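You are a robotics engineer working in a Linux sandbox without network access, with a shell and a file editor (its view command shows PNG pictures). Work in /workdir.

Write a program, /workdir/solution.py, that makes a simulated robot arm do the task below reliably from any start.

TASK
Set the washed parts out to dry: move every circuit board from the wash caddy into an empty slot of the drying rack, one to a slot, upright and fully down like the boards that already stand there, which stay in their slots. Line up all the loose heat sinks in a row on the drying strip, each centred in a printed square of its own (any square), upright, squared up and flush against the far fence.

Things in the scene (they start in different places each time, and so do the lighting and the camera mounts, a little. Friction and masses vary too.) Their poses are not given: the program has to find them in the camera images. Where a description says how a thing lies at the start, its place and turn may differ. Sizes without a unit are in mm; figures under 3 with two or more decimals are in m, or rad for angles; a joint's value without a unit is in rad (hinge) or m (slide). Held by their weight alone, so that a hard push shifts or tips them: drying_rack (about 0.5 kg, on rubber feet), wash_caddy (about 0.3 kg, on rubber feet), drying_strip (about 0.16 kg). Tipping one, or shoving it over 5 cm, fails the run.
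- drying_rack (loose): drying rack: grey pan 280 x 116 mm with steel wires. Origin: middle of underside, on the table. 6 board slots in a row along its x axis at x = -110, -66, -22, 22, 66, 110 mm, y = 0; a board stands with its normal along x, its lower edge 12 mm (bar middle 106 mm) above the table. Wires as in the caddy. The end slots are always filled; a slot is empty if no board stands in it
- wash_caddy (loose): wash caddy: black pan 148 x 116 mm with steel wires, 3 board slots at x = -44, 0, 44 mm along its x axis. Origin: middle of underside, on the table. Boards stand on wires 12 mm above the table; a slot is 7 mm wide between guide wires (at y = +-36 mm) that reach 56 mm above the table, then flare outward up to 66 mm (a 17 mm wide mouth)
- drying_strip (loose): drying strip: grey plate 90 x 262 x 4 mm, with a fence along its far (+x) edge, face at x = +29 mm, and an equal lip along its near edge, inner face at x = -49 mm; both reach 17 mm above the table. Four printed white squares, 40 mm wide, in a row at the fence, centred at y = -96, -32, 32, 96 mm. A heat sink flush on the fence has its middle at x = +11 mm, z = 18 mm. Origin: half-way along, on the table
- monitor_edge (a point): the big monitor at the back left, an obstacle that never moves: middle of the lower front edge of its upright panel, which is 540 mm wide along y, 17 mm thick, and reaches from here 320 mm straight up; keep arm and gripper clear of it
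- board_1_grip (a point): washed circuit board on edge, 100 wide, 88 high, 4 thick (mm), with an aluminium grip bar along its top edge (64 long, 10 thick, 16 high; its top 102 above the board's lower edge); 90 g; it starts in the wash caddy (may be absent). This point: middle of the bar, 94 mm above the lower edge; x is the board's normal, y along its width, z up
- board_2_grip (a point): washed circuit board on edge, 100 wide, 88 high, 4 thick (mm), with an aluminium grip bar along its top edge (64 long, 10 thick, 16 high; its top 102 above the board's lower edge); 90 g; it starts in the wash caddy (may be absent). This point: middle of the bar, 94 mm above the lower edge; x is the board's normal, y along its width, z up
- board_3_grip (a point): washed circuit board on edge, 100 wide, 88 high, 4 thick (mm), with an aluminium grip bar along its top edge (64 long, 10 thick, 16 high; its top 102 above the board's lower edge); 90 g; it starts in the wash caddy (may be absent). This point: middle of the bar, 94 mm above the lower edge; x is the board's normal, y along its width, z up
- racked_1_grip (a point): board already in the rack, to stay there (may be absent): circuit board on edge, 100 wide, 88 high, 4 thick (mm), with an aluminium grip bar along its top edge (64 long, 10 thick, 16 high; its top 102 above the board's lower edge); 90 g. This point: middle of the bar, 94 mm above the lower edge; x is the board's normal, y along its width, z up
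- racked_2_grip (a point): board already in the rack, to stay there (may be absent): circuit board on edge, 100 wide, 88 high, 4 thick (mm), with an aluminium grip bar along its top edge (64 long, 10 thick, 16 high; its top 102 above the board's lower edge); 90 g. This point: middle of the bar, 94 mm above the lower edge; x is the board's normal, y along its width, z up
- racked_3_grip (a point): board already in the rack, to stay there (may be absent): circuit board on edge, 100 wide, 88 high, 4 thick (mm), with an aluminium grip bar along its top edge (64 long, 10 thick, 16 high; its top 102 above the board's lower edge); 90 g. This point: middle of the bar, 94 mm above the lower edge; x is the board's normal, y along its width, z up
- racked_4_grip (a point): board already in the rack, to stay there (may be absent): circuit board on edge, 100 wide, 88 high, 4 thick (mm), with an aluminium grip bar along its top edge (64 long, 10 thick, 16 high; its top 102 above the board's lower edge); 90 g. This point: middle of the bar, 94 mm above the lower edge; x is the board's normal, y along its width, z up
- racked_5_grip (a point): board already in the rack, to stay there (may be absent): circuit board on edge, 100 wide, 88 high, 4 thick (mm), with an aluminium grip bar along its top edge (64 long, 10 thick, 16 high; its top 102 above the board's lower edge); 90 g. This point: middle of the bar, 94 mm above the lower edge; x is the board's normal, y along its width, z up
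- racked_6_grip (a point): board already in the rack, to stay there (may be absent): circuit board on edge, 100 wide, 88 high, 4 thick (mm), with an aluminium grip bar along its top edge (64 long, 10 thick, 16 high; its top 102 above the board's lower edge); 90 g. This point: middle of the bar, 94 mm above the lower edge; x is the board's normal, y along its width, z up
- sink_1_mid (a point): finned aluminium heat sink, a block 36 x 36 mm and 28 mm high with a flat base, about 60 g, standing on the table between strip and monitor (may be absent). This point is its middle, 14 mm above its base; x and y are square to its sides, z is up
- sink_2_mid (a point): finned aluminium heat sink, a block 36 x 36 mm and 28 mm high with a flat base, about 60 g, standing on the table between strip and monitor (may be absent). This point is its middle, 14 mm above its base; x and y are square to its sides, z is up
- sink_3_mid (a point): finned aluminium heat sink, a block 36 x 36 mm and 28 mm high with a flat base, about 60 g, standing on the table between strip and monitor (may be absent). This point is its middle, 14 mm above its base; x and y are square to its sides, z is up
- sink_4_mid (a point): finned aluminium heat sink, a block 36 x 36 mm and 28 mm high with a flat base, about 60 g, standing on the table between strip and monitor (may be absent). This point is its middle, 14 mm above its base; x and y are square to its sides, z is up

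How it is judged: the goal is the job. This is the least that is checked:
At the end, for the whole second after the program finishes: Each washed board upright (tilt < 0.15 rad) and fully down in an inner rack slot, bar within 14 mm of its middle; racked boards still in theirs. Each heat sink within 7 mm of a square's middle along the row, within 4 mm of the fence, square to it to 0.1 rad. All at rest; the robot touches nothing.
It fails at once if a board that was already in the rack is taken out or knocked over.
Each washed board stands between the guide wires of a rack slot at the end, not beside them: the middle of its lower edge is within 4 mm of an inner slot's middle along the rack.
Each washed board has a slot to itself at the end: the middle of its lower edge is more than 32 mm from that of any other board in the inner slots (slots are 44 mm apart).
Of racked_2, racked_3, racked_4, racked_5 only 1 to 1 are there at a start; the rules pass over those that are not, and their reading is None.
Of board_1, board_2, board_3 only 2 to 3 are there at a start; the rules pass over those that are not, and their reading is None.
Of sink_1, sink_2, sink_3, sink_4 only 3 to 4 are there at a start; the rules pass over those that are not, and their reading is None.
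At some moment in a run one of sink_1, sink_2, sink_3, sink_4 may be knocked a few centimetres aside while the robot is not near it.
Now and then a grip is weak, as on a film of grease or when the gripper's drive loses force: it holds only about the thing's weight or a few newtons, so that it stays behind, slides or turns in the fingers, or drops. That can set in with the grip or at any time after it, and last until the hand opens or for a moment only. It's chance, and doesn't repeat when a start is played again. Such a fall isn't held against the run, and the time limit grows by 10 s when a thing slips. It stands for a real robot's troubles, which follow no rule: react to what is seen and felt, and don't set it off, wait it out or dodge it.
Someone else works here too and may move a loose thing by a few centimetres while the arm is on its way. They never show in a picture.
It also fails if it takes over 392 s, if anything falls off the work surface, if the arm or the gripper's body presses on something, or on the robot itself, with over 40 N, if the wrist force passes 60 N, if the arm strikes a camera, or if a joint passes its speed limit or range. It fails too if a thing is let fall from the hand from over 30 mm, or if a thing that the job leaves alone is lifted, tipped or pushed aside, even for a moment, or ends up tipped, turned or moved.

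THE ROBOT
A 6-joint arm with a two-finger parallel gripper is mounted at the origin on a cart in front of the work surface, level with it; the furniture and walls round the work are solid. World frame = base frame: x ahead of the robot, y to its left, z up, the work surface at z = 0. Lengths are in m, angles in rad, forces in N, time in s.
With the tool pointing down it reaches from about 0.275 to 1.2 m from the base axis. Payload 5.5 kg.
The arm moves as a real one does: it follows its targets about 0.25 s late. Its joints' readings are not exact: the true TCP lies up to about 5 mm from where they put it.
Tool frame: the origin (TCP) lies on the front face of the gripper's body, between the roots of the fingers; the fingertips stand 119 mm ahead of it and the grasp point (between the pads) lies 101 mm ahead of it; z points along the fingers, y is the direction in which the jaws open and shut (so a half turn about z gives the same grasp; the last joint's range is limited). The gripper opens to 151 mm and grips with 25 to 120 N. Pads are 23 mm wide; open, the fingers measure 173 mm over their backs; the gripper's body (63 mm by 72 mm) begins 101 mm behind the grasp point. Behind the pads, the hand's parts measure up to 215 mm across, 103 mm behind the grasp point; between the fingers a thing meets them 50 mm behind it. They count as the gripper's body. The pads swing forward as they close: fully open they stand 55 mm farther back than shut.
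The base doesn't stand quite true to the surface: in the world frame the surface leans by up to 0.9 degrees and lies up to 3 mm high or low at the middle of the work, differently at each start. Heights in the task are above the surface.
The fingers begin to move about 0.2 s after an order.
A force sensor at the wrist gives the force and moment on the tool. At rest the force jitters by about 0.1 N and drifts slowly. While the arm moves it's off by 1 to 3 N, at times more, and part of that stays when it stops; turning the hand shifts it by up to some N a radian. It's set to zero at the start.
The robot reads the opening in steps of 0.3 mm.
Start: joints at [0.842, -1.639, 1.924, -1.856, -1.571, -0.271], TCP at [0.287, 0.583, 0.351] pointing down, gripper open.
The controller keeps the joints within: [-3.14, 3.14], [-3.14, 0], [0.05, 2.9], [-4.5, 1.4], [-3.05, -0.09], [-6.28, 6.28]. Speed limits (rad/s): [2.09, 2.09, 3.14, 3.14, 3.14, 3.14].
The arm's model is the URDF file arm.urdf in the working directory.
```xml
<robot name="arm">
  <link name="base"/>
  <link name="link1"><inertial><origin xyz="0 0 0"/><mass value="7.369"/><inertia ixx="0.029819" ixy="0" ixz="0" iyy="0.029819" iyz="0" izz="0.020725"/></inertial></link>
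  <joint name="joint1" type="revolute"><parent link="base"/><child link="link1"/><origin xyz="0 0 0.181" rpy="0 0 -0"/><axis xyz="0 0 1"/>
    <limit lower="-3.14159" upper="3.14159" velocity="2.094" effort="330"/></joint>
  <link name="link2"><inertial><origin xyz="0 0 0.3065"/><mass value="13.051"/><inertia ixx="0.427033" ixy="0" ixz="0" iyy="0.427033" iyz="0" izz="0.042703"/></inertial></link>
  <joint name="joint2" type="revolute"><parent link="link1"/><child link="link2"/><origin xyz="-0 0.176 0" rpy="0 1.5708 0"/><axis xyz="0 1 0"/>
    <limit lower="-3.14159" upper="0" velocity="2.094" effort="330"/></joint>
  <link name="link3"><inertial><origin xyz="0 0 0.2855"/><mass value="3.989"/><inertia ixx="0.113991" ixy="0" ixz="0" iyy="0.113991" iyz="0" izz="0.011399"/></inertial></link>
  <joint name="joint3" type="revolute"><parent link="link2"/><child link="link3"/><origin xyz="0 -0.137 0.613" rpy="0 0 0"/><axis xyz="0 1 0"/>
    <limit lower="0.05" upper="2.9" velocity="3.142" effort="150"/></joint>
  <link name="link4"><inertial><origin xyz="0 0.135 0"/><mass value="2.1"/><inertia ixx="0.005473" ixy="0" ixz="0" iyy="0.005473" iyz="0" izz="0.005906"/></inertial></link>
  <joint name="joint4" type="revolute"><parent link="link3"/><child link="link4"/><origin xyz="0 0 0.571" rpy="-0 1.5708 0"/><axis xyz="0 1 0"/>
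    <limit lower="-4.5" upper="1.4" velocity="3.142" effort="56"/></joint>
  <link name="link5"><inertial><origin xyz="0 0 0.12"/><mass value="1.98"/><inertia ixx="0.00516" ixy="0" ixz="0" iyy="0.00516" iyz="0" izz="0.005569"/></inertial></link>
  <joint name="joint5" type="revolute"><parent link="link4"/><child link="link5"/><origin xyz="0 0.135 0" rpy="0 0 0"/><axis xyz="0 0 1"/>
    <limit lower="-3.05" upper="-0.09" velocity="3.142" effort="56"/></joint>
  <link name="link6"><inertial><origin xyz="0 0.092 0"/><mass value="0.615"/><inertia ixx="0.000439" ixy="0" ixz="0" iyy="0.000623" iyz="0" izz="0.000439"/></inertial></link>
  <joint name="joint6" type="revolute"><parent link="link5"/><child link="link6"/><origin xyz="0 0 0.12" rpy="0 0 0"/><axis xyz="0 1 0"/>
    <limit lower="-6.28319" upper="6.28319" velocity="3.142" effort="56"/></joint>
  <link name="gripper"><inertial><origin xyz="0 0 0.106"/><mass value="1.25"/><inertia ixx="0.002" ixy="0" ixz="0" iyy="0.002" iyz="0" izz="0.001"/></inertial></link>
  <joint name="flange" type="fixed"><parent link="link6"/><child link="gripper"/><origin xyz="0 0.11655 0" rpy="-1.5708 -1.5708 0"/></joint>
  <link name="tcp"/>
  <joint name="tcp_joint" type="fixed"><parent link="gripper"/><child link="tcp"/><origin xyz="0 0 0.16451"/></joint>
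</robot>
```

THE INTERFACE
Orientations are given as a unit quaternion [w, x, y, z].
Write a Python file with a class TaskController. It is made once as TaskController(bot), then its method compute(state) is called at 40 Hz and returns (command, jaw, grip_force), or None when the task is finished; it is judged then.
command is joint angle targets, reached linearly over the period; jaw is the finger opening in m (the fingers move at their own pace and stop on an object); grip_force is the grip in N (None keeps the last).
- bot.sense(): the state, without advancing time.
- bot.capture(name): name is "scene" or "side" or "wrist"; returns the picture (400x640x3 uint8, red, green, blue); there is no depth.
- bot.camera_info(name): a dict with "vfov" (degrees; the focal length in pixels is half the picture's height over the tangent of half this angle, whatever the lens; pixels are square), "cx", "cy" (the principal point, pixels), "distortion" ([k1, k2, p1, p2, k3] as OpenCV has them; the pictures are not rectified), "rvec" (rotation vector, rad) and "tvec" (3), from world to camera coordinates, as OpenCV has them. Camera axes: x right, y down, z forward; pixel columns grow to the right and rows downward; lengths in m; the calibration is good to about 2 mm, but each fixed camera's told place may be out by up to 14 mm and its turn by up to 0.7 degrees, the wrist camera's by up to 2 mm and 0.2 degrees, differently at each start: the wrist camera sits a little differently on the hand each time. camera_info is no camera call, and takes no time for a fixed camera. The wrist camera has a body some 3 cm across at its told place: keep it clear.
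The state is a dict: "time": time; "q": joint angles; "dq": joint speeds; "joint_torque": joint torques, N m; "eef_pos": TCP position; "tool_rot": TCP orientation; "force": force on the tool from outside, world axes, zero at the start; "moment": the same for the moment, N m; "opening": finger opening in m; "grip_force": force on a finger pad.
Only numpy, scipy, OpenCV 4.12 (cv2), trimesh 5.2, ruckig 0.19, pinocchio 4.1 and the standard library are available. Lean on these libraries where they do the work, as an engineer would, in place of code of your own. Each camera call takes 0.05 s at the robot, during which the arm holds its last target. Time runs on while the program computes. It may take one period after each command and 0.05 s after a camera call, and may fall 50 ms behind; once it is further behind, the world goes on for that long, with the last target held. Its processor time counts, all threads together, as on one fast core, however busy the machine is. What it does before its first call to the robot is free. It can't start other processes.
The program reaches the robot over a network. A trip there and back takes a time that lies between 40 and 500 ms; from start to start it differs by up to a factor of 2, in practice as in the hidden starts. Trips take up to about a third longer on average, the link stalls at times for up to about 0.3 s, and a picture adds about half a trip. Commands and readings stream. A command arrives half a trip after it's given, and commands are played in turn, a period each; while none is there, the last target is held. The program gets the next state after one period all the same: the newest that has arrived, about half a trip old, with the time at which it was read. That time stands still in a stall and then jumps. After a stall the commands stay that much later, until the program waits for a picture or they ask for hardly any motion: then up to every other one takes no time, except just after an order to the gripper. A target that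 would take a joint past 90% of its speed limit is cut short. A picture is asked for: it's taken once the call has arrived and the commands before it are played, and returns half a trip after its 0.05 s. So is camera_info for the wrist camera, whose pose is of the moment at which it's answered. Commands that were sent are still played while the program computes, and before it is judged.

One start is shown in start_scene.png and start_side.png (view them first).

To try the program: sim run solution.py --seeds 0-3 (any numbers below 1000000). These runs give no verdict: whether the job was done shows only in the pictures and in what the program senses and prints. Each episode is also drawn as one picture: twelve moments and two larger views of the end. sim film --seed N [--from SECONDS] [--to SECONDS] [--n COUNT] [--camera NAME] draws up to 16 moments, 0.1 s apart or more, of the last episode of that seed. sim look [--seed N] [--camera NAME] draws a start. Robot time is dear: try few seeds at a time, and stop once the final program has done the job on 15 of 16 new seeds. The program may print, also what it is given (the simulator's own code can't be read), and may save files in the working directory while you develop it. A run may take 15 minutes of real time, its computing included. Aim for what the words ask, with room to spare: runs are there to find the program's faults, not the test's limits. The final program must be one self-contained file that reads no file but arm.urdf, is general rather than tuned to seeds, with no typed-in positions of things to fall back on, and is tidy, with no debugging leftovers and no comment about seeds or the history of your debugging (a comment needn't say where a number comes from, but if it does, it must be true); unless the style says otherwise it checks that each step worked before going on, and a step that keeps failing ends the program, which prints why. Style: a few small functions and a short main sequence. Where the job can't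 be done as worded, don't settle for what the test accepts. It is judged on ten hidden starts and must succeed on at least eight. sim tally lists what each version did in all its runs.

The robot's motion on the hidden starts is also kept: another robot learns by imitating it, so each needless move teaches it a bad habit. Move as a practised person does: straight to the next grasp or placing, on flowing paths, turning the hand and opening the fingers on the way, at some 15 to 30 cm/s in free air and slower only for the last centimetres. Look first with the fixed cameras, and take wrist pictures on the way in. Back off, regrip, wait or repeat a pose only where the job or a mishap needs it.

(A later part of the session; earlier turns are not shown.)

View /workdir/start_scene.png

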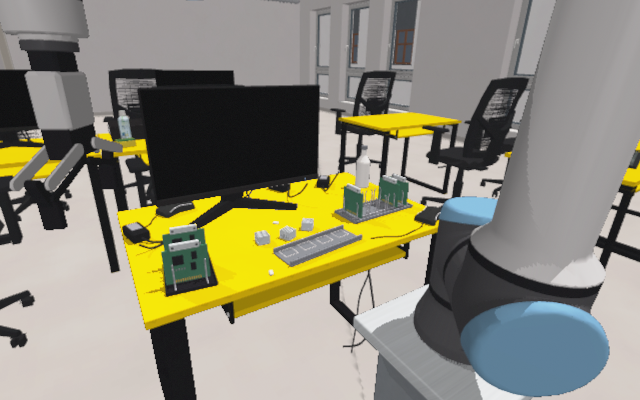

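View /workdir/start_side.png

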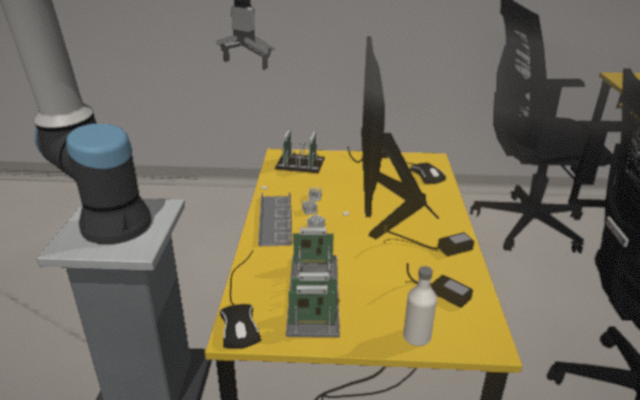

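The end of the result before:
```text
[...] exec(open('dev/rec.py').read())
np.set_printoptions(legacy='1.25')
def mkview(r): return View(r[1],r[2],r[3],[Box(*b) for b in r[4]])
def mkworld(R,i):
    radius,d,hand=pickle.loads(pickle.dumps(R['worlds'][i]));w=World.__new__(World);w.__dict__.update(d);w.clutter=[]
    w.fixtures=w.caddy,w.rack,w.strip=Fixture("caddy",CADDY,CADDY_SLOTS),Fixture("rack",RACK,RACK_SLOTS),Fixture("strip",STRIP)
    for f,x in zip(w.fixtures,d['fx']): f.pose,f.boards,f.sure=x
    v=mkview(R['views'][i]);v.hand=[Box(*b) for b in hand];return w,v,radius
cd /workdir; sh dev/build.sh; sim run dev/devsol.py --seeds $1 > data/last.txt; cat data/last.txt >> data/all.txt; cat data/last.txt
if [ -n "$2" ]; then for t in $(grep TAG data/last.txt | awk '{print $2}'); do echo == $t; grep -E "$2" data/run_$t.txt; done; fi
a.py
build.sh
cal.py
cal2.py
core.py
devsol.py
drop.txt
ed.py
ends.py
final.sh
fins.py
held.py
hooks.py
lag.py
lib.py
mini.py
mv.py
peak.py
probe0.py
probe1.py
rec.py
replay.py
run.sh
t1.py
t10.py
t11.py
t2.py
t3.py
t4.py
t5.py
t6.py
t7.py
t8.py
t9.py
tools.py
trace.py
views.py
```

View /workdir/pics/look_5.png

View /workdir/pics/part_8_115.png

```bash
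cd /workdir && cat src/d_arm.py src/e_plan.py
```

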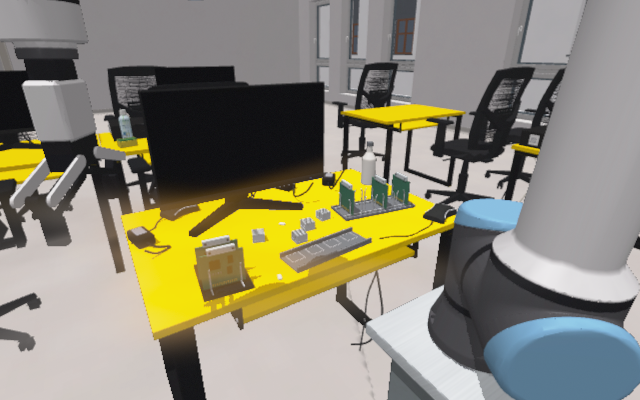

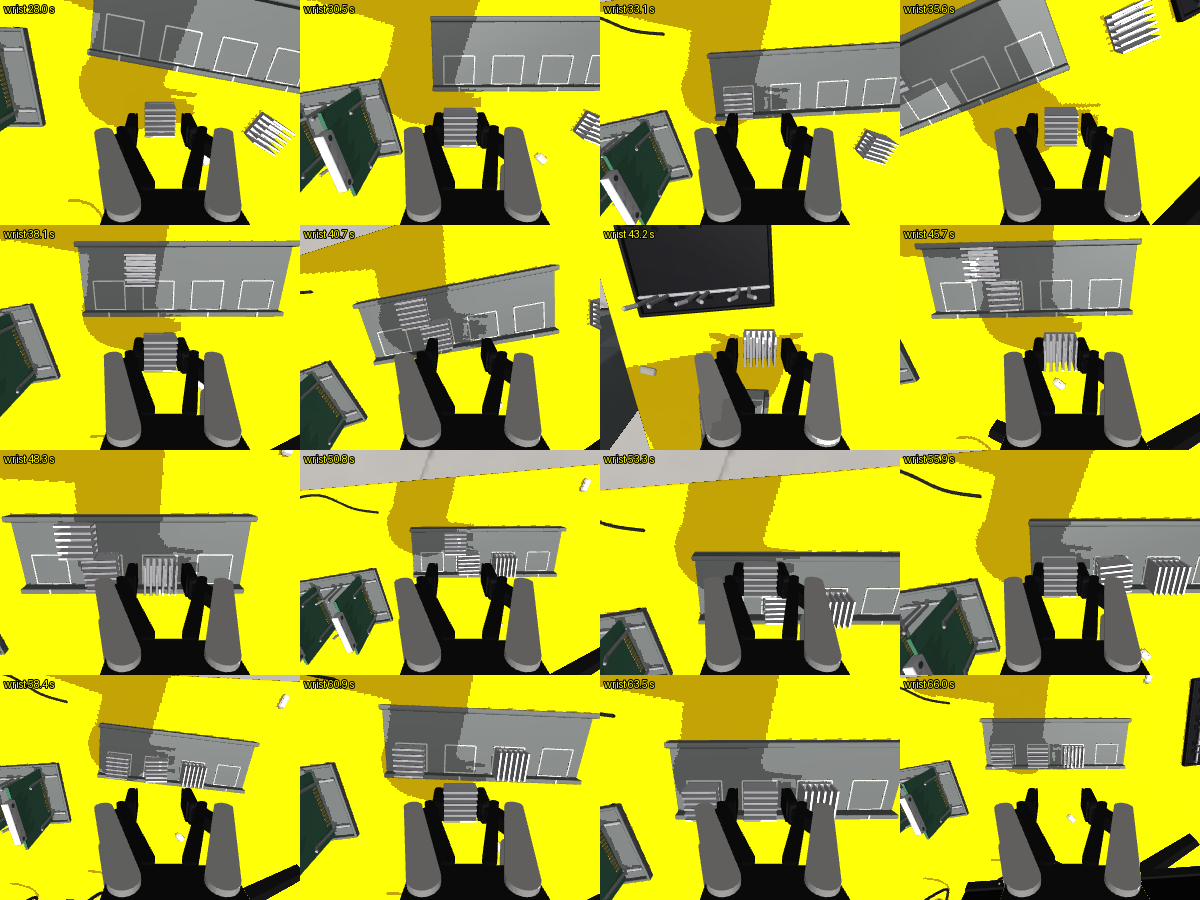

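```text


# ---------------------------------------------------------------- the arm

FAST, BRISK, GENTLE, SLOW = 0.28, 0.18, 0.1, 0.05       # m/s, from free air to the last centimetre
TURN_RATE = 1.5         # rad/s
LEAD = 0.12             # s: commands lead the path by this much to offset the arm's lag
CONTACT_FORCE = 9.0     # N


class Arm:
    """Motions and gripper orders, written as generators that yield once per period."""

    def __init__(self, bot):
        self.model = pin.buildModelFromUrdf("arm.urdf")
        self.bot, self.data, self.frame = bot, self.model.createData(), self.model.getFrameId("tcp")
        self.state, self.lens = bot.sense(), bot.camera_info("wrist")
        self.q = self.command = np.array(self.state["q"])
        self.mount = inv(self.tool) @ camera_pose(self.lens)
        self.jaw, self.force = self.state["opening"], 25.0
        self.kind = self.grip = None        # what is held, and how
        self.load = []                      # the held thing's boxes in the tool frame
        self.way_out = []                   # legs with which the next move has to begin

    def forward(self, q):
        pin.framesForwardKinematics(self.model, self.data, np.asarray(q))
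        return self.data.oMf[self.frame].homogeneous

    @property
    def tool(self):
        return self.forward(self.q)

    def boxes(self):
        """Hand and load in the tool frame; empty fingers are taken to be about to open."""
        return fingers(self.grip.width if self.grip else max(self.jaw, 0.05)) + HAND_BODY + self.load

    def inverse(self, T, q):
        for _ in range(2):
            jacobian = pin.computeFrameJacobian(self.model, self.data, q, self.frame)
            q = q + np.linalg.solve(jacobian, offset(self.forward(q), T))
        return q

    def plan(self, legs):
        """Joint targets along straight legs (tool pose, speed), with the corners rounded off."""
        path, start = [self.q], hand_state(self.tool)
        for tool, speed in legs:
            step = hand_state(tool) - start
            seconds = max(np.linalg.norm(step[:3]) / speed, np.linalg.norm(step[3:] * (2, 2, 1)) / TURN_RATE)
            for share in np.linspace(0, 1, max(round(seconds / DT), seconds > 1e-4) + 1)[1:]:
                path.append(self.inverse(tool_at(start + share * step), path[-1]))
            start = start + step
        path = np.pad(path, ((9, 9), (0, 0)), "edge")
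        for width in (13, 7):
            path = uniform_filter1d(path, width, axis=0, mode="nearest")
        if np.any(path < self.model.lowerPositionLimit + 0.02) or np.any(path > self.model.upperPositionLimit - 0.02):
            raise Failure("a move would leave the joints' range")
        return path

    def move(self, legs, stop, opening=None):
        """Follow the legs, braking if `stop` says so; returns whether the end was reached.

        The fingers go to a new opening on the way, once they are clear of where they were.
        """
        clear = self.way_out[0][0][2, 3] - 0.02 if self.way_out else -np.inf
        path, self.way_out = self.plan(self.way_out + legs), []
        speed = np.gradient(path, DT, axis=0)
        full = min(1.0, 0.75 / (np.abs(speed) / self.model.velocityLimit + 1e-9).max())
        index, rate = 0.0, full
        while index < len(path) - 1 and rate > 0:
            if rate < full or stop():
                rate = max(rate - 0.2, 0)
            if opening and self.state["eef_pos"][2] > clear:
                self.jaw = opening
            index = min(index + rate, len(path) - 1)
            i = int(index)
            self.q = path[i] + (index - i) * DT * speed[i]
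            self.command = self.q + LEAD * rate * speed[i]
            yield
        self.command = self.q
        return rate == full

    def hold(self, seconds, until=lambda: False):
        for _ in range(round(seconds / DT)):
            if until():
                break
            yield

    def upset(self):
        """A test for a new push from below, or for a grip that has since lost its force."""
        push, grip = self.state["force"][2], self.state["grip_force"] * bool(self.grip)
        return lambda: self.state["force"][2] - push > CONTACT_FORCE or self.state["grip_force"] < 0.5 * grip - 5

    def dropped(self):
        return self.grip is not None and self.state["opening"] < self.grip.width - 0.005

    def look(self):
        """A wrist picture, taken as soon as the arm has caught up with its target."""
        yield from self.hold(0.15)
        picture, self.state = self.bot.capture("wrist"), self.bot.sense()
        tool = self.forward(self.state["q"])
        note("look lag %.2f" % (1000 * np.linalg.norm(tool[:3, 3] - self.tool[:3, 3])), tool)
        return View(picture, self.lens, tool @ self.mount, placed(fingers(self.state["opening"]) + HAND_BODY[:1], tool))

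    def look_from(self, name):
        lens = self.bot.camera_info(name)
        return View(self.bot.capture(name), lens, camera_pose(lens))

    def close(self, width, force):
        """Close the fingers; returns whether they hold something of that width firmly."""
        touch = self.upset()
        while width > 0.05 and self.jaw > width - 0.006:    # wide pads swing far forward: give way to what they meet
            self.jaw -= 0.012 * DT
            if touch():
                self.q = self.command = self.inverse(raised(self.tool, 0.008 * DT), self.q)
            yield
        self.jaw, self.force = 0.0, force
        yield from self.hold(1.5, lambda: self.state["grip_force"] > 0.7 * force
                             or self.state["opening"] < width - 0.005)
        return abs(self.state["opening"] - width) < 0.005 and self.state["grip_force"] > 0.5 * force

    def open(self, opening):
        """Open the fingers, and wait until they have let go."""
        shut, self.jaw, self.grip, self.load = self.state["opening"], opening, None, []
        yield from self.hold(2.0, lambda: self.state["opening"] > min(shut + 0.003, opening - 0.001))


def camera_pose(lens):
    return inv(pose(*lens["tvec"], *lens["rvec"]))


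# ---------------------------------------------------------------- choosing grips and routes

# tool: the tool's pose in the thing's frame; cost: zero for the plain grip from above
Grip = namedtuple("Grip", "tool width opening force cost")
# block: a plain shape for collisions; lift: how far to raise it first; twins: turns that change nothing
Kind = namedtuple("Kind", "name shape block lift twins grips rests")


def make_grip(frame, width, slack, cost, force=25.0):
    """A grip from above the origin of `frame`, with the jaws along its y."""
    return Grip(frame @ DOWN @ inv(GRASP) @ pose(z=pad_retreat(width)), width, width + slack, force, cost)


def sink_grips():
    """Across two sides: best straight down and deep, else narrower, shallower, pitched or skew."""
    for turn, (pitch, pitch_cost), (depth, depth_cost), (slack, skew, slack_cost) in itertools.product(
            np.arange(4) * QUARTER,
            ((0, 0), (0.35, 3), (-0.35, 3), (0.785, 6), (-0.785, 6), (QUARTER, 8), (-QUARTER, 8),
             (2.356, 9), (-2.356, 9), (np.pi, 9)),
            ((0.0095, 0), (0.015, 1), (0.0205, 2)),
            ((0.014, 0, 0), (0.008, 0, 1), (0.02, 0.3, 12), (0.02, -0.3, 12))):
        if not (skew and pitch):
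            yield make_grip(pose(rz=turn + skew) @ pose(ry=pitch) @ pose(z=depth), 0.036, slack,
                            pitch_cost + depth_cost + slack_cost)


def board_grips():
    """Across the bar; for a board that lies, by the bar's ends or by the board's own edges."""
    for turn, flip in itertools.product((0, np.pi), (0, np.pi)):
        face, tip = pose(rz=turn), pose(0.0115, 0, TIP, rz=flip)        # tip: from a pad's lower corner
        for pitch, (slack, height, cost) in itertools.product((0, 0.35, 0.7), ((0.019, 0.002, 0), (0.009, 0.012, 4))):
            yield make_grip(face @ pose(z=height, rx=pitch) @ pose(rz=QUARTER + flip), 0.01, slack, cost + 8 * pitch)
        for depth, cost in ((0.007, 6), (0.003, 7), (0.0, 10)):
            yield make_grip(face @ pose(-depth, 0, 0.0025, ry=0.785) @ tip, 0.064, 0.012, cost, 50.0)
        for depth, cost in ((0.005, 10), (0.002, 11), (0.0005, 14)):
            flat = face @ pose(-depth, 0, ry=QUARTER) @ pose(z=TIP)
            for along in (-0.0075, 0.02, 0.035, 0.05, 0.065, 0.08):
                yield make_grip(flat @ pose(along, rz=flip), 0.1 if along > 0 else 0.064, 0.012,
                                cost + 20 * abs(along - 0.04), 50.0)
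            for along in steps(0.02, 0.02):
                yield make_grip(flat @ pose(0.043, along, rz=QUARTER + flip), 0.102, 0.012, cost + 1, 50.0)


BOARDS = Kind("board", BOARD, BOARD, 0.125, [pose(), pose(rz=np.pi)], sorted(board_grips(), key=lambda g: g.cost),
              [BOARD_FLAT, pose(rz=np.pi) @ BOARD_FLAT])
SINKS = Kind("heat sink", SINK, SINK_BLOCK, 0.045, [pose(rz=i * QUARTER) for i in range(4)],
             sorted(sink_grips(), key=lambda g: g.cost),
             [SINK_RESTS[0], SINK_RESTS[1], pose(rz=np.pi) @ SINK_RESTS[1], SINK_RESTS[3]])


def awkwardness(world, grip, tool, obstacles):
    """The cost of gripping or letting go at a tool pose; infinite if the hand has no room there."""
    if tool[2, 2] > -0.6:
        return np.inf
    wrist, state = apply(tool, (0, 0, -0.28)), hand_state(tool)
    lean = np.linalg.norm(state[3:5])
    if (abs(state[5] - np.pi) > 2.2 or np.linalg.norm(wrist[:2]) < 0.33
            or lean > 0.2 and wrist[0] > world.monitor[0, 3] - 0.06):
        return np.inf
    hand = fingers(grip.opening) + HAND_BODY
    room = gap(placed(hand + fingers(grip.width)[:2], tool) + placed(hand[:2], raised(tool, 0.025)), obstacles)
    berth = gap(placed(hand, tool), placed(MONITOR, world.monitor))     # its place is known only roughly
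    if room < 0.0012 or berth < 0.002:
        return np.inf
    return 2 * lean + 0.5 * abs(state[5] - np.pi) + 1500 * (max(0.005 - room, 0) + max(0.016 - berth, 0))


def best_twin(world, kind, grip, goal, obstacles, hold=None):
    """Cost and tool pose for putting a thing at `goal`, turned whichever way suits the hand best."""
    tools = [goal @ twin @ (grip.tool if hold is None else inv(hold)) for twin in kind.twins]
    return min(((awkwardness(world, grip, T, obstacles), T) for T in tools), key=lambda r: r[0])


def choose_grip(world, kind, thing, start, goal, turn=np.pi):
    """The best grip with which a thing can be both taken at `start` and put at `goal`, or None."""
    here, there = world.obstacles(start, thing), world.obstacles(goal, thing)
    best, choice = np.inf, None
    for grip in kind.grips:
        if grip.cost >= best:
            break
        cost = grip.cost + awkwardness(world, grip, start @ grip.tool, here)
        if cost < best:
            cost += best_twin(world, kind, grip, goal, there)[0] + 0.6 * abs(hand_state(start @ grip.tool)[5] - turn)
            if cost < best:
                best, choice = cost, grip
    return choice


def resting_places(world, kind, thing, view):
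    """Free poses in which to lay a thing down: for a board across the strip's lips, else on the table in view."""
    obstacles = world.obstacles(thing, thing)[:-1]
    if kind is BOARDS:
        for y, side, skew in itertools.product((0.104, 0.0, -0.06), (np.pi, 0), (0, 0.4, -0.4)):
            middle = world.strip.pose @ pose(-0.01, 0, 0.019, rz=side) @ pose(y=y, rz=skew)
            place = middle @ pose(y=0.045, rx=-QUARTER) @ pose(rz=-QUARTER)
            if gap(placed(BOARD, place), [b for b in obstacles if b.material != GREY]) > 0.015:
                yield place
    spots = sorted((world.on_table(pose(*thing[:3, 3] + step)) for step in grid(*[steps(0.15, 0.025)] * 2, [0])),
                   key=lambda T: apart(T, thing))
    for rest in kind.rests:
        free = (T @ rest for T in spots if view.contains(view.project(corners(placed(kind.block, T @ rest)))).all()
                and gap(placed(kind.block, T @ rest), obstacles) > 0.022 and T[0, 3] < world.monitor[0, 3] - 0.09)
        yield from itertools.islice(free, 0, 12, 3)


def choose_rest(world, kind, thing, goal, view):
    """A grip, and a place to lay a thing from which the hand can take it on towards `goal`."""
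    for place in resting_places(world, kind, thing, view):
        if kind is SINKS or choose_grip(world, kind, thing, place, goal):
            grip = choose_grip(world, kind, thing, thing, place)
            if grip:
                return grip, place
    return None, None


def clearances(arm, stops, obstacles):
    """The room that hand and load have at short steps along straight lines through the tool poses."""
    body = arm.boxes()
    return [gap(placed(body, tool_at(state)), obstacles) for A, B in zip(stops, stops[1:])
            for state in np.linspace(hand_state(A), hand_state(B), 4 + int(apart(A, B) / 0.02))]


def route(arm, world, goal):
    """Legs to a tool pose by the lowest way on which hand and load clear everything, bowed away from the monitor."""
    start, body = arm.way_out[-1][0] if arm.way_out else arm.tool, arm.boxes()
    obstacles = [b for b in world.obstacles(goal) if b.material != HIDDEN]
    if gap(placed(body, goal), obstacles) < -0.002:
        raise Mishap("the hand has no room where it is to go")
    for height in (0.0, 0.05, 0.09, 0.135, 0.17):
        A, B = (raised(T, max(0, world.on_table(T)[2, 3] + height - lowest(placed(body, T)))) for T in (start, goal))
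        gaps = clearances(arm, [A, B], obstacles)
        if min(gaps[1:-1]) > 0.012 and min(gaps) > 0.004:
            break
    middle = [tool_at(state) for state in np.linspace(hand_state(A), hand_state(B), 8)[[1, -2]]]
    for bow in (0.0, 0.02, 0.04, 0.08):
        stops = [A, *(pose(-bow) @ T for T in middle), B]
        berth = clearances(arm, stops, placed(MONITOR, world.monitor))
        note("route", height, min(gaps), bow, min(berth))
        if min(berth) > min(0.02, berth[0] - 0.002, berth[-1] - 0.002) and min(gaps) > -0.012:
            return [(T, FAST) for T in (*stops, goal)]
    raise Mishap("the hand has no clear way to its goal")


def before_fence(arm, world, square, tool):
    """A pose on the way in to a placing from which the camera sees the square past the held heat sink."""
    entry, obstacles = shifted(tool, square, -0.007, 0.043), world.obstacles(square) + placed(MONITOR, world.monitor)
    views = [shifted(tool, square, x, 0.05) for x in (0.05, 0.025, 0, -0.02)]
    return max(views, key=lambda T: min(0.015, *clearances(arm, [T, entry], obstacles)))


def overhead(world, place, height, turn=np.pi):
    """A tool pose for a picture, with the fingertips at a height above the table and clear of the monitor."""
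    x, y, z = world.on_table(place)[:3, 3]
    return tool_at((min(x, world.monitor[0, 3] - 0.075), y, z + height + TIP, 0, 0, turn))
```

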